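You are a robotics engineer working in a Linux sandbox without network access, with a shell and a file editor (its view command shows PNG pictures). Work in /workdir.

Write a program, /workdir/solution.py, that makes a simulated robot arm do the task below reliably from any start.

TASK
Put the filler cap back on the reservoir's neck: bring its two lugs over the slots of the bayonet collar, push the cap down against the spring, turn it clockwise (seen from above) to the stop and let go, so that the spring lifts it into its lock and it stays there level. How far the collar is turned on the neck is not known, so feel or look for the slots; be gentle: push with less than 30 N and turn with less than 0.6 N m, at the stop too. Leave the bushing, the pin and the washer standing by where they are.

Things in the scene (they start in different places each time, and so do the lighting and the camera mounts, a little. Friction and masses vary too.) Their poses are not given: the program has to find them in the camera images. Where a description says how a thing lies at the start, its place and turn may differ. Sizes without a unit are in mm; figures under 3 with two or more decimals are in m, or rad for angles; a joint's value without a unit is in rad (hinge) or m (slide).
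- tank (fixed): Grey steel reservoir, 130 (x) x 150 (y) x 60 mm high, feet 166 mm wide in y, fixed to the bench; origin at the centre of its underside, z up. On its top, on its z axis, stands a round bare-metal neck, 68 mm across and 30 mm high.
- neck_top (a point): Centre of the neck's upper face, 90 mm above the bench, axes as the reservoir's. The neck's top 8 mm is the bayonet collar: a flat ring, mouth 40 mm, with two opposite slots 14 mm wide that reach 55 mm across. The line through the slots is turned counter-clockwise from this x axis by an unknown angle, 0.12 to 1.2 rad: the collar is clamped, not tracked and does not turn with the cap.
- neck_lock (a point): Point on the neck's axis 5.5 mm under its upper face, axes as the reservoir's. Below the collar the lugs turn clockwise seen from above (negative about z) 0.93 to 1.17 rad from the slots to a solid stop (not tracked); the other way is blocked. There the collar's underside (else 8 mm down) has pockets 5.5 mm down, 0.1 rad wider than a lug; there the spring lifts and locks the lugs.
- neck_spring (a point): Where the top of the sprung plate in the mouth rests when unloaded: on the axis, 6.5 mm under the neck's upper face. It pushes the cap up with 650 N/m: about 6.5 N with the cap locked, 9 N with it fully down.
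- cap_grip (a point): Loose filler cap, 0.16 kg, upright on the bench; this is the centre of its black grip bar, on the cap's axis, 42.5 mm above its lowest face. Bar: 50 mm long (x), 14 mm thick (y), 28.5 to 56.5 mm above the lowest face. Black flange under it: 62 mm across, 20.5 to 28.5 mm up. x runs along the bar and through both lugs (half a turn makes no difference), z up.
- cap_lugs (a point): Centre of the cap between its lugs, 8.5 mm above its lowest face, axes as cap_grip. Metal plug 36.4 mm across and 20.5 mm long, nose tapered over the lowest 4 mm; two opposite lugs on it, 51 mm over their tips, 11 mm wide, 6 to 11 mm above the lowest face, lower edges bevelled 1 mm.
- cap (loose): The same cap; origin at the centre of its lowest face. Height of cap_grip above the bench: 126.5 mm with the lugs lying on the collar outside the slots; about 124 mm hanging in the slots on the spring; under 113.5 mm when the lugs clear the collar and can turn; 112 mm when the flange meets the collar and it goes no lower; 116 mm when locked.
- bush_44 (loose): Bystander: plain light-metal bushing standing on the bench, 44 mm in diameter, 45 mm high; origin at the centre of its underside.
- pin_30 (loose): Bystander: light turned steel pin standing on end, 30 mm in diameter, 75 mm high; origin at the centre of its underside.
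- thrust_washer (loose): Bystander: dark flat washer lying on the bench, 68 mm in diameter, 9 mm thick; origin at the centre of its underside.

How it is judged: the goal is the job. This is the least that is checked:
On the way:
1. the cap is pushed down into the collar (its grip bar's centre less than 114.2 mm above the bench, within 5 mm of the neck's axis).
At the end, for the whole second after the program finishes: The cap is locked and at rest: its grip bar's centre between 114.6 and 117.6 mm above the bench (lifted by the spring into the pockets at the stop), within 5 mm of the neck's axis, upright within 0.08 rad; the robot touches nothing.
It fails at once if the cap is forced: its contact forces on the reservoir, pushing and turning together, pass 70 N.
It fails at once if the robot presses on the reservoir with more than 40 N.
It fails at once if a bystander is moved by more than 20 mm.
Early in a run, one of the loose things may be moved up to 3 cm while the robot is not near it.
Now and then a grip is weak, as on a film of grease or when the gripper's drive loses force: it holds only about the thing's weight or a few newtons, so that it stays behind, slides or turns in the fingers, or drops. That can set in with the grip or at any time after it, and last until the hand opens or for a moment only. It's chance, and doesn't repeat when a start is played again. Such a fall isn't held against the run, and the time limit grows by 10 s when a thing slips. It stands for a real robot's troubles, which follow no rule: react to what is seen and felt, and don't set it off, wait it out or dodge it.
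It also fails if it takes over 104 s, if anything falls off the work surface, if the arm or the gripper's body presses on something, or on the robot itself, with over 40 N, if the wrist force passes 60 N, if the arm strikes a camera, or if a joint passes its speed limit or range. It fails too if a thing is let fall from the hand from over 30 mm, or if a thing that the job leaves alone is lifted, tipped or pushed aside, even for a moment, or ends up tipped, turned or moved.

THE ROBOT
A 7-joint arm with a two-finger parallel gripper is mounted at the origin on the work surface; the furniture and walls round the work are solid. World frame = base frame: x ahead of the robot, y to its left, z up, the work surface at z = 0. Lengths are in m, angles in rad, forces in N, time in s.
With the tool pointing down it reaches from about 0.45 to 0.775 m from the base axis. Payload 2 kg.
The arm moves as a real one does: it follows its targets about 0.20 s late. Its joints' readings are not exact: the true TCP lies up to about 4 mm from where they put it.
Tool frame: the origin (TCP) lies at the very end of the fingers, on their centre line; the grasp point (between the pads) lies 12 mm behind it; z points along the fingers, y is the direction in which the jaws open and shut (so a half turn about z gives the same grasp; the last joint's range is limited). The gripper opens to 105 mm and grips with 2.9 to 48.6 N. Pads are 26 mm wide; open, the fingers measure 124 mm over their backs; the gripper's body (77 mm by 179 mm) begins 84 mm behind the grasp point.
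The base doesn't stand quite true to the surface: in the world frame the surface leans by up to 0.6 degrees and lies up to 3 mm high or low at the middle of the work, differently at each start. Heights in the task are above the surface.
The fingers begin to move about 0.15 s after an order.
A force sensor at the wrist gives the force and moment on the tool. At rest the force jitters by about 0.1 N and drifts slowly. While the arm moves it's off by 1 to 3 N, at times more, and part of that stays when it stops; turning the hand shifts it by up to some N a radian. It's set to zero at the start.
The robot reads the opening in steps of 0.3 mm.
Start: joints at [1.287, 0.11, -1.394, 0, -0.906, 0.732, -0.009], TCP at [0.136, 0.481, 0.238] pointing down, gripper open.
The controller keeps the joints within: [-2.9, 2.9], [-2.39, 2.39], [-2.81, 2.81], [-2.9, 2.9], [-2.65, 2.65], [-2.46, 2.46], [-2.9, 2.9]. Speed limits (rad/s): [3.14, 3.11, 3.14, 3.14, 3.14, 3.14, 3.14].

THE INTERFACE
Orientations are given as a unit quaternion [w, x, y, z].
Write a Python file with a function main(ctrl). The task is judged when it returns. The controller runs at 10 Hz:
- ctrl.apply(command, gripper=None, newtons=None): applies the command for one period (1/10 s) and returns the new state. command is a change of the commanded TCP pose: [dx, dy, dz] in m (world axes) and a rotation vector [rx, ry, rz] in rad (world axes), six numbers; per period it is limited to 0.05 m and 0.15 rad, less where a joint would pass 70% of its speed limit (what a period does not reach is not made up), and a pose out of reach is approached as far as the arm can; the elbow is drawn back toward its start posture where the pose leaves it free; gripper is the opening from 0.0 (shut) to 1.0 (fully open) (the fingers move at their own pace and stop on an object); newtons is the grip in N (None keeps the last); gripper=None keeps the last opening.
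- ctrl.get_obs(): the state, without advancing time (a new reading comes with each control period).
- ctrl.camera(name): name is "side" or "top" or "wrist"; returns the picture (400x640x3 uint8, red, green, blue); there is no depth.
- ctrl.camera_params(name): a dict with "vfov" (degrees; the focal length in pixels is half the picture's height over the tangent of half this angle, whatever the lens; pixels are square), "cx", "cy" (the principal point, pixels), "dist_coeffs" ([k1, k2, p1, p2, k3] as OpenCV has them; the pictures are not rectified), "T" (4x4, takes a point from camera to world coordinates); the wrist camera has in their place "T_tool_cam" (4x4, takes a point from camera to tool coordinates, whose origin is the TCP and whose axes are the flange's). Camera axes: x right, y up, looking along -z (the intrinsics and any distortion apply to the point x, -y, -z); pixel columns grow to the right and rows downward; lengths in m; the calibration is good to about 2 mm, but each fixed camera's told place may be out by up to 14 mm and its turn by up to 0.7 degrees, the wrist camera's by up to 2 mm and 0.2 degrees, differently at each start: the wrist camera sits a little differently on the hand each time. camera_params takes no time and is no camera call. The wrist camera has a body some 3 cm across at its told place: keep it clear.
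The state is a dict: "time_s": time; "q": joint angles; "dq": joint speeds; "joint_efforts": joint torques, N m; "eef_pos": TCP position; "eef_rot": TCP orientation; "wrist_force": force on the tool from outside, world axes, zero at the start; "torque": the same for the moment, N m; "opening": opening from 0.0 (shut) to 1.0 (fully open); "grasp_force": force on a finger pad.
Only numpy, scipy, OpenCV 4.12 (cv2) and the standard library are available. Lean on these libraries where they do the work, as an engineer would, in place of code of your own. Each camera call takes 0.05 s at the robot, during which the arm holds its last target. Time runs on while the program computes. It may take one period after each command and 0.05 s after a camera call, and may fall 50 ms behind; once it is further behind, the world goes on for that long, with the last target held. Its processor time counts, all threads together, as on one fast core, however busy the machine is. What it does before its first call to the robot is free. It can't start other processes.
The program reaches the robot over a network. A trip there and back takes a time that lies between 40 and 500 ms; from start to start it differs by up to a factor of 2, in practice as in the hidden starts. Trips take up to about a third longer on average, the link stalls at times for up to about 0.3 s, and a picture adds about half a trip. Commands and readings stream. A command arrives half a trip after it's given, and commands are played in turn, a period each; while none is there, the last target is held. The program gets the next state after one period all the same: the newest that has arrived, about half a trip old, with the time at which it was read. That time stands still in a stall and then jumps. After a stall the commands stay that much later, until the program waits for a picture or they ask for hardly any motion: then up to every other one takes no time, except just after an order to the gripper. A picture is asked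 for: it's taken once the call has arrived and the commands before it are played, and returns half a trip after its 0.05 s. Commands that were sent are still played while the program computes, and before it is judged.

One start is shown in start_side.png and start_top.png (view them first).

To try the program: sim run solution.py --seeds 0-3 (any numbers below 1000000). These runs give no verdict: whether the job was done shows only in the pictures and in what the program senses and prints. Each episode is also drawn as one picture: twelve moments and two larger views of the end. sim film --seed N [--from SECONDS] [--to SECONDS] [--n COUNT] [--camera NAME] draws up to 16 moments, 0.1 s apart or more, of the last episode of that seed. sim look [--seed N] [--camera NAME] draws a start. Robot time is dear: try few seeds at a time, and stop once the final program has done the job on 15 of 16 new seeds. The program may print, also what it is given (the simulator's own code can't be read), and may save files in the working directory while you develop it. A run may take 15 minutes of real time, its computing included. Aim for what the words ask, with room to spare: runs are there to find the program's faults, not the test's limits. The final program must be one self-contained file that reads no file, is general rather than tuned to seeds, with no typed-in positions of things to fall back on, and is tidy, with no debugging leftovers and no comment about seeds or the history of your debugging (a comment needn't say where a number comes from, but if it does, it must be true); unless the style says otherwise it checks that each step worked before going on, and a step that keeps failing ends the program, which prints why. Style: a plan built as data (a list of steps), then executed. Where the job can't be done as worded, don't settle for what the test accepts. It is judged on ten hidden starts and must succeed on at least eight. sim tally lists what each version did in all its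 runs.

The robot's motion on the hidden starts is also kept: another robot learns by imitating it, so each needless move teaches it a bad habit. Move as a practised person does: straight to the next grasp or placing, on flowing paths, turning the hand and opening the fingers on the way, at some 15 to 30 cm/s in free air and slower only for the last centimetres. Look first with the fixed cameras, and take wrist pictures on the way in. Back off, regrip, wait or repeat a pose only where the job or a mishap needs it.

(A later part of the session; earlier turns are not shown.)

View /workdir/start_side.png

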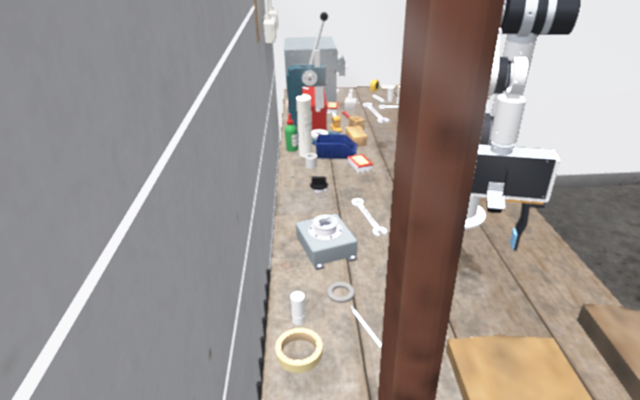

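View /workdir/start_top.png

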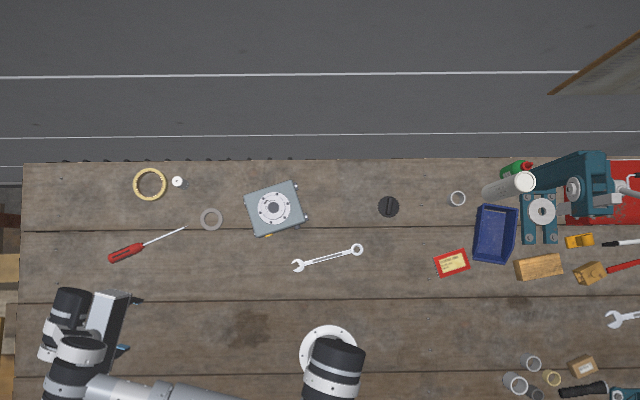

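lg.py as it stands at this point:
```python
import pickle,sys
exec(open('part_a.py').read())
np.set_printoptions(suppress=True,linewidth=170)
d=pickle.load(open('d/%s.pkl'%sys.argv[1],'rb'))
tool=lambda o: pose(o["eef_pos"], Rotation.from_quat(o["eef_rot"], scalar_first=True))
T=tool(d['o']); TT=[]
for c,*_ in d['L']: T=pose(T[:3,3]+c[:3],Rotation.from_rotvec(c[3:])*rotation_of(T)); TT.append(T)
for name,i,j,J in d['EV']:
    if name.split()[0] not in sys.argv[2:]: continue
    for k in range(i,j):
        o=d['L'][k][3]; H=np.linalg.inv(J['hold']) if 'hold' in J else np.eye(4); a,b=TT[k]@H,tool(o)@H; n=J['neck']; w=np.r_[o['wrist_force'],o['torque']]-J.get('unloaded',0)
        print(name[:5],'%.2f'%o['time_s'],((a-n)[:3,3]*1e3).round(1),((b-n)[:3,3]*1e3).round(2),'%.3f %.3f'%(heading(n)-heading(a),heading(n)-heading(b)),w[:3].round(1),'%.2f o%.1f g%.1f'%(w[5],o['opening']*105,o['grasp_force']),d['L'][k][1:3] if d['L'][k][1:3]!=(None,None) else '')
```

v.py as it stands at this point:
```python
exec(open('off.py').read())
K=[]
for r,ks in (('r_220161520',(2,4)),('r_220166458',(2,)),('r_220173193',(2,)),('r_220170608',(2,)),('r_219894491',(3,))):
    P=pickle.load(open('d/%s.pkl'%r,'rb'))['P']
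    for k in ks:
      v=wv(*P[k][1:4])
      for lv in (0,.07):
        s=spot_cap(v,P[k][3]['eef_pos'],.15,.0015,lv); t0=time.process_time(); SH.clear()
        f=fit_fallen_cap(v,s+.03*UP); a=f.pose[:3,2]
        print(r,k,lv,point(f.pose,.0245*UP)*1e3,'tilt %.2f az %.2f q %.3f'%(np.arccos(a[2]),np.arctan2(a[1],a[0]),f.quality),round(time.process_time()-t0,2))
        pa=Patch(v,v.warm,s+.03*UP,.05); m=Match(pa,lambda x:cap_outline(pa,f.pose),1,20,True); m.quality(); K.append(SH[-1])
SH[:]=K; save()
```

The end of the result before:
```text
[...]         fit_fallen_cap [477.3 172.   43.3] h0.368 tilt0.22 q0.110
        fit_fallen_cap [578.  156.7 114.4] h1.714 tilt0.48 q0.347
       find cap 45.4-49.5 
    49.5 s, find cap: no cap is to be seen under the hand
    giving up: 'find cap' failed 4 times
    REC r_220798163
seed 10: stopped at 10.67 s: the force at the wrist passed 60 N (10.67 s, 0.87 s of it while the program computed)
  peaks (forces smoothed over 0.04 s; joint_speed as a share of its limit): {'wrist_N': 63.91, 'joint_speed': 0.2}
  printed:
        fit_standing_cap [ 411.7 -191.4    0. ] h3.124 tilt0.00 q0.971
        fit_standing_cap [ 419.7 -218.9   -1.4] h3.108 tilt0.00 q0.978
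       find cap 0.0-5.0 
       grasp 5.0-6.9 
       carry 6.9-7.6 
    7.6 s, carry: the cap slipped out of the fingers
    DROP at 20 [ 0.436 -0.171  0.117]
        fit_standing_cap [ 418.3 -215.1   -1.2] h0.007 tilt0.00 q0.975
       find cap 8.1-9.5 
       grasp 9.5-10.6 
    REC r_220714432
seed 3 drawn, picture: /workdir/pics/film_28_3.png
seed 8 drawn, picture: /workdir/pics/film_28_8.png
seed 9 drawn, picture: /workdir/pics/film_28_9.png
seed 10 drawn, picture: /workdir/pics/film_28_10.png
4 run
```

```bash
cd /workdir; python lg.py r_220769019 lower push | head -24;python lg.py r_220769019 push | tail -2;  python lg.py r_220798163 grasp carry; cat > v.py <<'E'
import pickle,cv2,numpy as np
t=[]
for r,ks in (('r_220769019',(3,4)),('r_220798163',(1,2,4)),('r_220729961',(2,))):
    P=pickle.load(open('d/%s.pkl'%r,'rb'))['P']
    for k in ks: t.append((255*(P[k][1]/255)**.7).astype('u1'))
cv2.imwrite('d/o.png',np.vstack([np.hstack(t[:3]),np.hstack(t[3:])])[...,::-1])
E
python v.py
```

View /workdir/d/o.png

```text
lower 9.04 [-12.4 -76.1  23.7] [-13.28 -79.63  24.28] -0.019 -0.019 [ 0.6 -0.7  0.1] 0.00 o14.0 g12.0 
lower 9.14 [-10.2 -66.6  23.5] [-13.26 -79.59  24.28] -0.018 -0.019 [ 0.7 -1.1 -0.2] 0.00 o14.0 g12.0 
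lower 9.24 [ -7.2 -52.4  22.9] [-13.18 -78.38  24.27] -0.016 -0.018 [ 0.4 -1.1  0.1] 0.00 o14.0 g12.0 
lower 9.34 [ -4.6 -37.9  21.5] [-12.85 -74.19  24.27] -0.013 -0.017 [ 0.  -1.6  0.5] 0.00 o14.0 g12.0 
lower 9.44 [ -2.5 -23.5  19. ] [-12.35 -65.53  23.94] -0.008 -0.016 [-0.6 -1.3  0.3] 0.01 o14.0 g12.0 
lower 9.54 [ -1.1 -12.   15.4] [-10.42 -53.35  22.98] -0.003 -0.015 [ 0.6 -1.5  0.7] 0.01 o14.0 g12.0 
lower 9.64 [-0.4 -4.9 11.3] [ -6.98 -39.67  21.65] -0.001 -0.013 [ 0.2 -0.   2.1] -0.00 o15.0 g0.0 
lower 9.74 [-0.1 -1.8  8. ] [ -5.07 -26.35  19.52] -0.000 -0.010 [ 1.6 -1.8  2.8] 0.01 o17.1 g0.3 
lower 9.84 [-0.  -0.3  4.3] [ -3.81 -15.3   16.44] -0.000 -0.007 [ 0.6 -1.4  2.1] 0.01 o17.4 g0.1 
lower 9.94 [ 0. -0.  2.] [-1.54 -7.72 13.27] -0.000 -0.004 [ 0.7 -1.4  2.3] 0.01 o16.1 g0.2 
push 10.04 [ 0. -0.  2.] [ 1.99 -3.37 11.32] -0.000 -0.002 [-0.7 -0.5 -2.9] -0.02 o15.0 g12.5 
push 10.14 [ 0. -0.  2.] [ 4.81 -0.86 10.04] -0.000 -0.001 [-0.7  0.1 -0.4] -0.01 o15.0 g12.6 
push 10.24 [ 0. -0.  2.] [6.59 0.4  9.26] -0.000 -0.001 [ 0.6 -0.4  0.4] -0.00 o14.7 g12.6 
push 10.34 [ 0. -0.  2.] [7.36 0.89 8.92] -0.000 -0.001 [-0.   0.1  0.2] 0.00 o14.7 g12.6 
push 10.44 [ 0. -0.  2.] [7.66 1.06 8.8 ] -0.000 -0.000 [-0.2  0.2  0.1] -0.00 o14.7 g12.6 
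push 10.54 [ 0. -0.  2.] [7.86 1.17 8.66] -0.000 -0.000 [0.4 1.  2. ] 0.00 o14.7 g12.6 
push 10.64 [ 0. -0.  2.] [7.92 1.21 8.64] -0.000 -0.001 [0.1 0.8 1.6] 0.00 o14.7 g12.6 
push 10.74 [ 0. -0.  2.] [7.94 1.22 8.63] -0.000 -0.001 [0.6 0.8 1.1] 0.01 o14.7 g12.6 
push 10.84 [ 0. -0.  2.] [7.92 1.22 8.6 ] -0.000 -0.001 [0.4 1.  1.3] 0.01 o14.7 g12.6 
push 10.94 [ 0. -0.  2.] [7.93 1.24 8.59] -0.000 -0.001 [0.5 0.8 1.6] 0.01 o14.7 g12.6 
push 11.04 [ 0. -0.  2.] [7.93 1.23 8.6 ] -0.000 -0.001 [0.3 0.9 1.6] 0.01 o14.7 g12.6 
push 11.14 [ 0. -0.  2.] [7.95 1.23 8.6 ] -0.000 -0.001 [0.5 0.9 1.4] 0.01 o14.7 g12.6 
push 11.24 [ 0. -0.  2.] [7.94 1.23 8.6 ] -0.000 -0.001 [0.3 1.  1.6] 0.01 o14.7 g12.6 
push 11.34 [ 0. -0.  2.] [7.95 1.23 8.59] -0.000 -0.001 [0.3 0.9 1.6] 0.00 o14.7 g12.6 
push 40.72 [ -0.1   0.  -21.7] [  0.3    0.36 -19.18] -0.000 0.000 [-1.6  0.2  8.8] -0.00 o14.0 g12.0 
push 40.82 [ -0.1   0.  -22.2] [  0.27   0.38 -19.38] -0.000 0.000 [-2.7  0.4 12.4] -0.00 o14.0 g12.0 
grasp 6.18 [  19.7 -313.4  -11.3] [  17.36 -314.65   -8.99] -0.473 -0.473 [-0.5  0.6  1.7] -0.01 o40.1 g0.0 
grasp 6.28 [  26.3 -309.7  -16. ] [  17.36 -314.66   -9.  ] -0.472 -0.473 [-0.4  0.7  1.9] -0.00 o40.1 g0.0 
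grasp 6.38 [  36.4 -304.3  -24.5] [  18.01 -314.94   -9.68] -0.469 -0.472 [-0.7  0.6  1.1] -0.01 o40.1 g0.0 
grasp 6.48 [  48.  -299.3  -37.4] [  21.35 -314.66  -11.78] -0.462 -0.467 [0.3 0.2 1.7] -0.02 o40.1 g0.0 
grasp 6.58 [  56.6 -297.   -50.6] [  28.8  -310.99  -16.67] -0.457 -0.466 [-0.9  1.2  0.9] -0.01 o40.1 g0.0 
grasp 6.67 [  62.3 -296.2  -61.9] [  40.26 -307.88  -21.97] -0.454 -0.465 [-0.4  1.7  1.8] -0.02 o40.1 g0.0 
grasp 6.78 [  65.9 -296.   -70.3] [  51.13 -302.36  -34.15] -0.454 -0.462 [0.1 0.6 0.7] 0.01 o40.1 g0.0 
grasp 6.88 [  68.  -295.9  -75.5] [  56.3  -298.31  -48.34] -0.454 -0.459 [-0.3  0.7  1. ] 0.00 o40.1 g0.0 
grasp 6.98 [  69.4 -295.9  -79. ] [  60.9  -296.6   -59.79] -0.454 -0.456 [-0.9  1.   2.1] 0.00 o40.1 g0.0 
grasp 7.08 [  70.8 -295.9  -82.5] [  64.68 -296.06  -67.91] -0.454 -0.454 [ 0.1 -0.   0.3] -0.01 o40.1 g0.0 
grasp 7.18 [  71.7 -295.9  -84.8] [  67.41 -295.9   -73.43] -0.454 -0.453 [0.  0.  1.6] 0.00 o40.1 g0.0 
grasp 7.28 [  71.7 -295.9  -84.8] [  69.31 -295.88  -77.18] -0.454 -0.453 [-0.2  0.1  1.4] -0.01 o40.1 g0.0 (0.0, 12)
grasp 7.38 [  71.7 -295.9  -84.8] [  70.65 -295.78  -80.62] -0.454 -0.454 [ 0.  -0.2  1.6] -0.01 o40.1 g0.0 
grasp 7.48 [  71.7 -295.9  -84.8] [  71.29 -295.65  -82.96] -0.454 -0.454 [-0.6  0.3  1.4] -0.01 o37.1 g0.0 
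grasp 7.58 [  71.7 -295.9  -84.8] [  71.68 -295.66  -83.63] -0.454 -0.454 [-0.4  0.5  1.6] -0.01 o22.4 g0.0 
grasp 7.68 [  71.7 -295.9  -84.8] [  71.76 -295.59  -83.73] -0.454 -0.454 [-2.5  0.6  6.4] 0.01 o15.7 g12.5 
carry 7.78 [  71.7 -295.9  -80.9] [  71.84 -295.62  -83.71] -0.453 -0.454 [-2.5  0.7  5.6] 0.02 o15.7 g12.5 
carry 7.88 [  71.5 -295.6  -71.8] [  71.84 -295.62  -83.71] -0.442 -0.454 [-2.6  0.7  5.6] 0.02 o15.7 g12.5 
carry 7.97 [  70.7 -294.1  -59.1] [  71.84 -295.63  -83.71] -0.411 -0.454 [-2.7  0.8  5.6] 0.03 o15.7 g12.5 
carry 8.08 [  69.2 -289.8  -44.5] [  70.12 -294.67  -83.12] -0.354 -0.446 [ 0.8  1.1 -0.8] 0.00 o15.4 g11.1 
carry 8.18 [  67.  -281.7  -30.9] [  67.72 -291.72  -75.78] -0.285 -0.428 [-0.3 -0.1 -1.9] 0.00 o14.7 g11.5 
carry 8.28 [  64.3 -270.1  -19.4] [  69.01 -290.    -62.15] -0.217 -0.394 [ 0.2 -0.8 -0.4] -0.01 o14.7 g11.5 
carry 8.38 [  60.9 -255.    -9.5] [  68.35 -285.37  -48.59] -0.154 -0.343 [ 0.1 -0.5 -1.2] -0.02 o14.7 g11.5 
carry 8.48 [  56.7 -236.9   -1.3] [  66.78 -277.51  -35.79] -0.100 -0.282 [-0.3 -0.1  0.6] -0.03 o14.7 g11.5 
carry 8.58 [  51.5 -216.7    5.3] [  64.47 -266.21  -24.28] -0.058 -0.218 [-1.8 -0.2 -0.1] -0.02 o14.7 g11.5 
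carry 8.68 [  45.2 -195.2   10.5] [  61.58 -251.63  -14.13] -0.028 -0.159 [-0.3  0.9  1.2] -0.01 o16.1 g0.0 
carry 8.78 [  37.8 -173.3   14.4] [  58.08 -234.24   -5.18] -0.010 -0.108 [-0.8  1.2  2. ] -0.02 o17.1 g0.0 
carry 8.88 [  29.4 -151.4   17.4] [  52.97 -214.59    1.81] -0.001 -0.066 [1.2 1.6 0.1] -0.02 o17.4 g0.0 
carry 8.98 [  20.  -129.9   19.4] [  49.25 -193.88    9.84] -0.000 -0.036 [ 0.6  0.9 -0. ] -0.02 o14.4 g0.0 
carry 9.08 [  10.  -109.8   20.8] [  44.04 -172.29   16.14] -0.000 -0.016 [-1.5  0.1  0.2] -0.01 o2.7 g0.0
```

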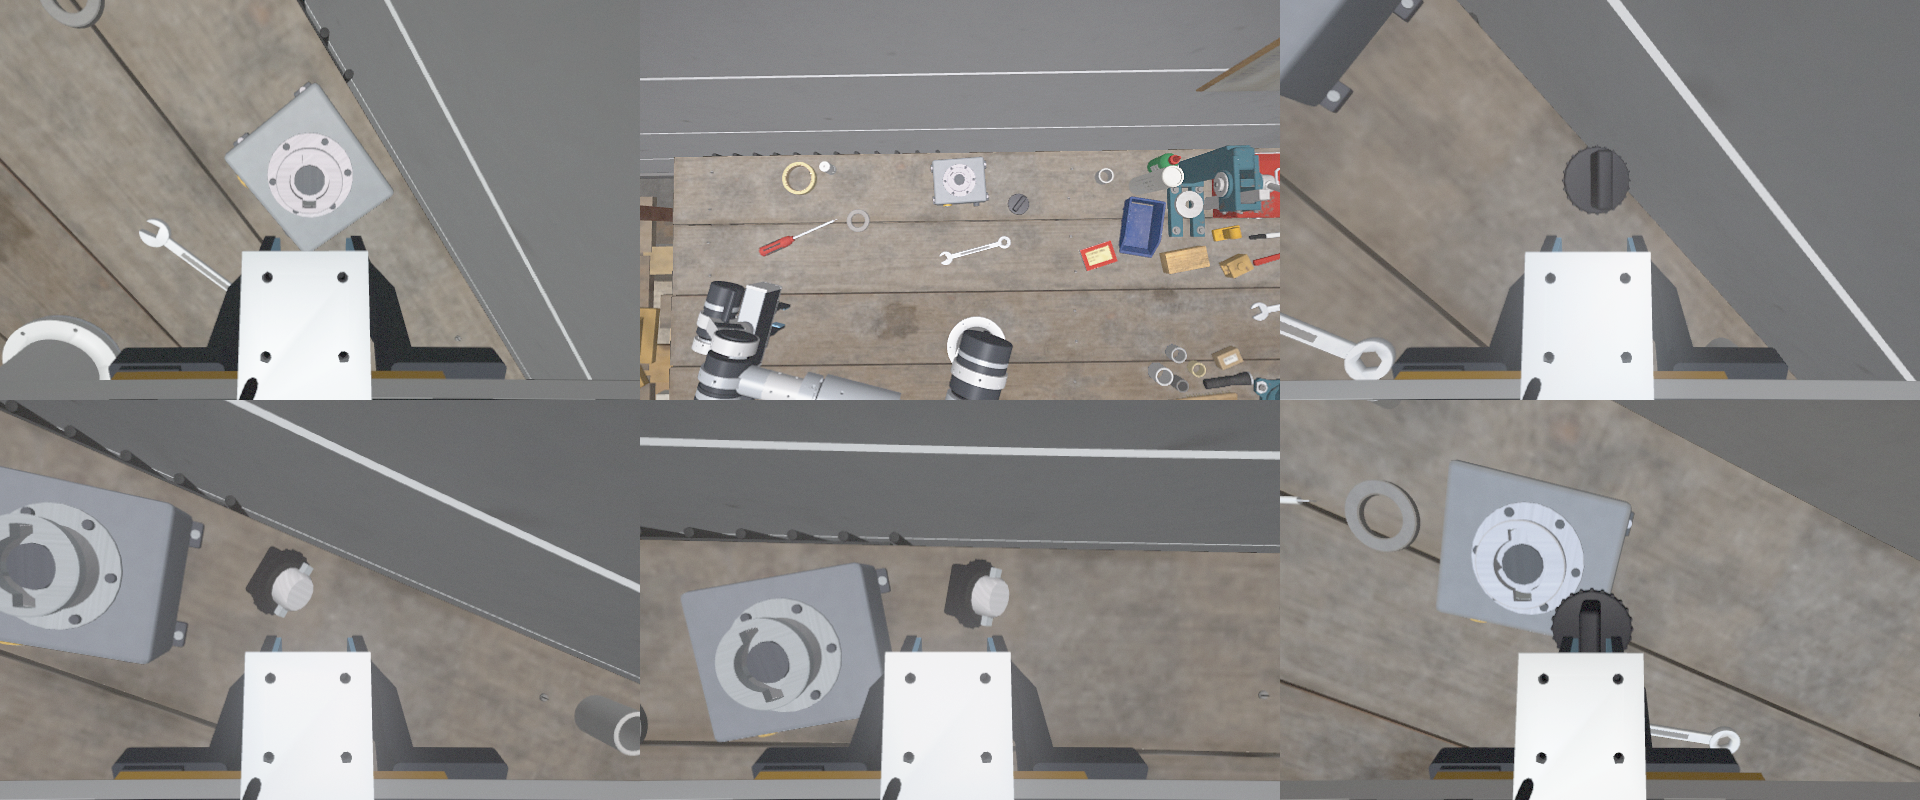

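```bash
cd /workdir; cat > v.py <<'E'
import pickle,sys
exec(open('part_a.py').read())
np.set_printoptions(suppress=True,linewidth=190)
d=pickle.load(open('d/r_220769019.pkl','rb'))
tool=lambda o: pose(o["eef_pos"], Rotation.from_quat(o["eef_rot"], scalar_first=True))
T=tool(d['o'])
for c,g,n,o in d['L']:
    T=pose(T[:3,3]+c[:3],Rotation.from_rotvec(c[3:])*rotation_of(T)); t=o['time_s']
    if 9.2<t<10.6 or 19.8<t<22.8: print('%.2f'%t,(T[:3,3]*1e3).round(1),((o['eef_pos']-T[:3,3])*1e3).round(1),(rotation_of(tool(o))*rotation_of(T).inv()).as_rotvec().round(3),o['q'].round(3),o['joint_efforts'].round(1),o['wrist_force'].round(1))
E
python v.py; sim film --seed 3 --from 9.3 --to 11 --n 8 --camera side
```

```text
9.24 [477.5 -12.  144.7] [ -6.  -26.    1.4] [ 0.001 -0.001  0.002] [-0.091  0.084 -1.633  0.001 -0.859  0.566 -1.073] [ 11.5 -27.4  13.5   0.8  -0.2  -0.9   0.2] [-0.2 -0.4 -1.7]
9.34 [480.1   2.6 143.3] [ -8.3 -36.4   2.8] [ 0.001 -0.001  0.004] [-0.082  0.084 -1.633  0.001 -0.859  0.566 -1.063] [ 13.5 -15.2  18.8   0.8   0.4  -0.7   0.2] [-0.6 -0.9 -1.2]
9.44 [482.2  17.  140.8] [ -9.9 -42.1   4.9] [ 0.001 -0.     0.008] [-0.064  0.085 -1.632  0.001 -0.859  0.566 -1.043] [13.2 -3.7 26.4  0.7  1.5 -0.2  0.2] [-1.2 -0.6 -1.4]
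9.54 [483.5  28.4 137.2] [ -9.2 -41.4   7.5] [0.001 0.002 0.012] [-0.038  0.092 -1.628  0.001 -0.858  0.566 -1.017] [11.3 -6.9 25.1  0.7  3.1  0.4  0.2] [-0.1 -0.8 -1. ]
9.64 [484.2  35.5 133.2] [ -6.5 -34.8  10.3] [0.001 0.001 0.012] [-0.009  0.1   -1.622  0.001 -0.855  0.566 -0.986] [ 9.7 -9.2 23.5  0.7  2.7  0.2  0.2] [-0.4  0.6  0.3]
9.74 [484.5  38.6 129.8] [ -4.9 -24.6  11.5] [0.001 0.002 0.01 ] [ 0.019  0.108 -1.619  0.001 -0.851  0.566 -0.955] [ 8.1 -8.  23.1  0.7  2.6 -0.4  0.3] [ 1.  -1.2  1. ]
9.84 [484.6  40.2 126.2] [ -3.7 -15.1  12.1] [0.001 0.003 0.007] [ 0.042  0.116 -1.618  0.001 -0.846  0.565 -0.929] [ 6.2 -8.8 22.8  0.6  2.7 -1.2  0.2] [-0.1 -0.7  0.3]
9.94 [484.6  40.4 123.8] [-1.5 -7.8 11.3] [0.001 0.    0.004] [ 0.057  0.123 -1.618  0.001 -0.841  0.56  -0.911] [  6.2 -10.2  19.2   0.6   2.6  -1.1   0.2] [ 0.1 -0.7  0.5]
10.04 [484.6  40.4 123.8] [ 1.8 -3.4  9.3] [ 0.002 -0.006  0.002] [ 0.066  0.128 -1.618  0.001 -0.835  0.555 -0.9  ] [ 7.5 -6.6 12.9  0.6  1.6 -0.8  0.2] [1.2 0.1 7.6]
10.14 [484.6  40.4 123.8] [ 4.4 -0.9  8.1] [ 0.002 -0.012  0.001] [ 0.07   0.131 -1.618  0.001 -0.831  0.55  -0.894] [ 7.3 -5.4  7.7  0.6  1.3 -0.7  0.3] [ 1.1  0.6 10.1]
10.24 [484.6  40.4 123.8] [6.1 0.3 7.3] [ 0.002 -0.015  0.001] [ 0.073  0.133 -1.618  0.001 -0.829  0.547 -0.892] [ 7.4 -5.2  5.2  0.6  1.2 -0.5  0.3] [ 2.4  0.2 10.9]
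10.34 [484.6  40.4 123.8] [6.8 0.8 6.9] [ 0.002 -0.017  0.001] [ 0.074  0.134 -1.618  0.001 -0.828  0.546 -0.891] [ 7.7 -4.8  4.1  0.6  1.2 -0.5  0.3] [ 1.8  0.7 10.8]
10.44 [484.6  40.4 123.8] [7.1 1.  6.8] [ 0.003 -0.017  0.   ] [ 0.074  0.134 -1.618  0.001 -0.827  0.545 -0.89 ] [ 7.8 -4.6  3.7  0.6  1.2 -0.5  0.3] [ 1.7  0.8 10.6]
10.54 [484.6  40.4 123.8] [7.3 1.1 6.7] [ 0.003 -0.018  0.   ] [ 0.074  0.134 -1.618  0.001 -0.827  0.545 -0.89 ] [ 7.6 -4.2  4.4  0.6  0.8 -0.4  0.2] [ 2.2  1.6 12.5]
19.84 [484.6  40.4 123.8] [7.5 1.2 6.6] [ 0.003 -0.018  0.   ] [ 0.074  0.134 -1.619  0.001 -0.826  0.545 -0.89 ] [ 7.7 -4.7  4.1  0.6  0.9 -0.2  0.3] [ 2.3  1.7 12.1]
19.94 [484.6  40.4 123.8] [7.5 1.2 6.6] [ 0.003 -0.018  0.   ] [ 0.074  0.134 -1.619  0.001 -0.826  0.545 -0.89 ] [ 7.7 -4.6  4.2  0.6  0.9 -0.2  0.3] [ 2.2  1.6 12.1]
20.04 [484.6  40.4 123.8] [7.5 1.2 6.6] [ 0.003 -0.018  0.   ] [ 0.074  0.134 -1.619  0.001 -0.826  0.545 -0.89 ] [ 7.7 -4.7  4.1  0.6  1.  -0.2  0.4] [ 2.2  1.5 12. ]
20.14 [492.2  41.6 130.4] [-0. -0. -0.] [-0.  0.  0.] [ 0.074  0.134 -1.619  0.001 -0.826  0.545 -0.89 ] [ 7.7 -4.7  4.1  0.6  1.  -0.2  0.3] [ 2.1  1.7 11.9]
20.24 [492.2  41.6 130.4] [-0. -0. -0.] [-0.  0.  0.] [ 0.074  0.134 -1.619  0.001 -0.826  0.545 -0.89 ] [ 7.7 -5.8  5.3  0.6  1.  -0.2  0.3] [ 2.1  1.8 11.9]
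20.34 [492.2  41.6 131.1] [ 0.3  0.  -0.7] [ 0.    -0.001 -0.   ] [ 0.074  0.134 -1.619  0.001 -0.825  0.545 -0.89 ] [  7.9 -11.4  13.4   1.    1.2  -0.4   0.3] [ 1.5  1.2 10.1]
20.44 [492.2  41.6 131.9] [ 0.6  0.  -1.5] [ 0.    -0.001 -0.   ] [ 0.074  0.134 -1.619  0.001 -0.824  0.545 -0.89 ] [  7.9 -14.3  18.    1.1   1.5  -0.4   0.2] [1.3 0.8 8.7]
20.54 [492.2  41.6 132.7] [ 0.7  0.  -2.2] [ 0.    -0.002 -0.   ] [ 0.074  0.134 -1.619  0.001 -0.824  0.545 -0.89 ] [  8.  -16.4  20.2   1.3   1.6  -0.3   0.2] [1.3 0.8 7.9]
20.64 [492.2  41.6 133.4] [ 0.9  0.  -2.7] [ 0.    -0.002 -0.   ] [ 0.074  0.134 -1.618  0.001 -0.824  0.545 -0.89 ] [  8.  -18.5  21.6   1.3   1.4  -0.    0.2] [ 0.4 -0.2  4.3]
20.74 [493.1  41.6 130.7] [0.2 0.  0.2] [ 0. -0. -0.] [ 0.074  0.134 -1.618  0.001 -0.824  0.545 -0.89 ] [  7.7 -22.9  22.8   1.6   0.9   0.8   0.2] [-0.4 -0.9  2.2]
20.84 [493.1  41.6 130.7] [0.3 0.  0.4] [ 0. -0. -0.] [ 0.074  0.134 -1.617  0.001 -0.824  0.546 -0.89 ] [  7.4 -27.5  23.6   1.8   0.3   1.1   0.1] [ 0.1 -1.3  0.5]
20.94 [493.1  41.6 130.7] [0.2 0.  0.5] [ 0.  0. -0.] [ 0.074  0.134 -1.617  0.001 -0.824  0.546 -0.89 ] [  7.2 -27.4  22.5   2.1   0.3   0.9   0. ] [-0.  -0.5  0.5]
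21.04 [493.1  41.6 130.7] [0.1 0.  0.5] [0. 0. 0.] [ 0.074  0.134 -1.617  0.001 -0.824  0.546 -0.89 ] [  6.9 -28.4  21.4   2.3   0.5   0.6  -0. ] [-0.2  0.2 -0.4]
21.14 [493.1  41.6 130.7] [0.1 0.  0.5] [ 0.  0. -0.] [ 0.074  0.134 -1.617  0.001 -0.824  0.546 -0.89 ] [  6.6 -30.   20.6   2.5   0.7   0.4   0. ] [ 0.1 -0.  -0. ]
21.24 [493.1  41.6 134.6] [ 0.1  0.5 -3.4] [ 0.001  0.    -0.   ] [ 0.074  0.134 -1.617  0.002 -0.824  0.546 -0.89 ] [  6.3 -31.6  19.8   1.8   0.7   0.2  -0. ] [-0.1  0.2 -0. ]
21.34 [493.   41.5 144.2] [  0.2   0.7 -13.1] [ 0.001 -0.    -0.   ] [ 0.074  0.134 -1.617  0.003 -0.824  0.546 -0.89 ] [  6.  -34.   19.7   1.8   0.7   0.   -0.1] [ 0.1 -0.2 -0.3]
21.44 [492.6  40.9 159.6] [  0.7   1.2 -28. ] [ 0.002 -0.003 -0.   ] [ 0.074  0.134 -1.617  0.003 -0.824  0.546 -0.89 ] [  5.6 -36.1  25.7   1.8  -0.3   1.2  -0.1] [-0.3  0.2 -0.3]
21.54 [491.5  39.4 179.6] [  1.2   2.7 -44.3] [ 0.002 -0.006 -0.   ] [ 0.074  0.13  -1.612  0.002 -0.827  0.553 -0.89 ] [  4.8 -37.3  27.8   1.7  -0.4   1.2  -0.3] [-1.4  0.1 -0.8]
21.64 [489.4  36.7 196.9] [  3.    5.4 -52. ] [ 0.003 -0.011  0.   ] [ 0.074  0.123 -1.597  0.003 -0.836  0.567 -0.89 ] [  2.6 -36.7  28.    1.6  -0.5   1.4  -0.2] [ 0.1  0.2 -0.5]
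21.74 [486.4  32.8 209.8] [  5.9   9.2 -50.1] [ 0.003 -0.015  0.002] [ 0.074  0.113 -1.573  0.003 -0.849  0.59  -0.892] [ -3.2 -35.   27.4   1.5  -0.4   1.3  -0.2] [ 0.7 -0.4 -0.1]
21.84 [482.6  27.9 217.5] [  9.3  14.  -40.3] [ 0.004 -0.015  0.004] [ 0.074  0.102 -1.543  0.003 -0.863  0.617 -0.895] [-11.2 -32.8  25.1   1.2  -0.4   1.3  -0.2] [-0.  -0.6  0.3]
21.94 [479.   23.6 220. ] [ 11.3  16.  -26.5] [ 0.003 -0.012  0.005] [ 0.069  0.093 -1.515  0.003 -0.878  0.644 -0.899] [-10.5 -32.6  23.1   0.9  -0.4   1.3  -0.3] [-0.6  0.7  0.6]
22.04 [477.5  21.8 220.2] [ 10.1  13.5 -14.1] [ 0.003 -0.008  0.003] [ 0.061  0.083 -1.496  0.002 -0.89   0.664 -0.906] [ -9.5 -32.8  21.9   0.5  -0.3   1.1  -0.2] [ 0.2  0.3 -0.8]
22.14 [477.5  21.8 220.2] [ 6.5  8.6 -6. ] [ 0.003 -0.005  0.002] [ 0.051  0.073 -1.488  0.002 -0.9    0.677 -0.914] [ -8.2 -30.9  22.2   0.2  -0.3   1.2  -0.3] [ 0.1 -0.9 -0.6]
22.24 [477.5  21.8 220.2] [ 3.3  4.5 -1.9] [ 0.003 -0.003  0.   ] [ 0.043  0.064 -1.487  0.002 -0.906  0.682 -0.921] [ -7.1 -28.9  22.   -0.2  -0.2   1.1  -0.2] [-0.5 -0.1 -0.1]
22.34 [477.5  21.8 220.2] [1.8 2.2 0.2] [ 0.003 -0.003 -0.   ] [ 0.038  0.059 -1.487  0.002 -0.908  0.684 -0.925] [ -7.2 -29.   20.4  -0.5  -0.2   1.2  -0.2] [-0.8  0.7  0.3]
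picture: /workdir/pics/part_0_3.png
```

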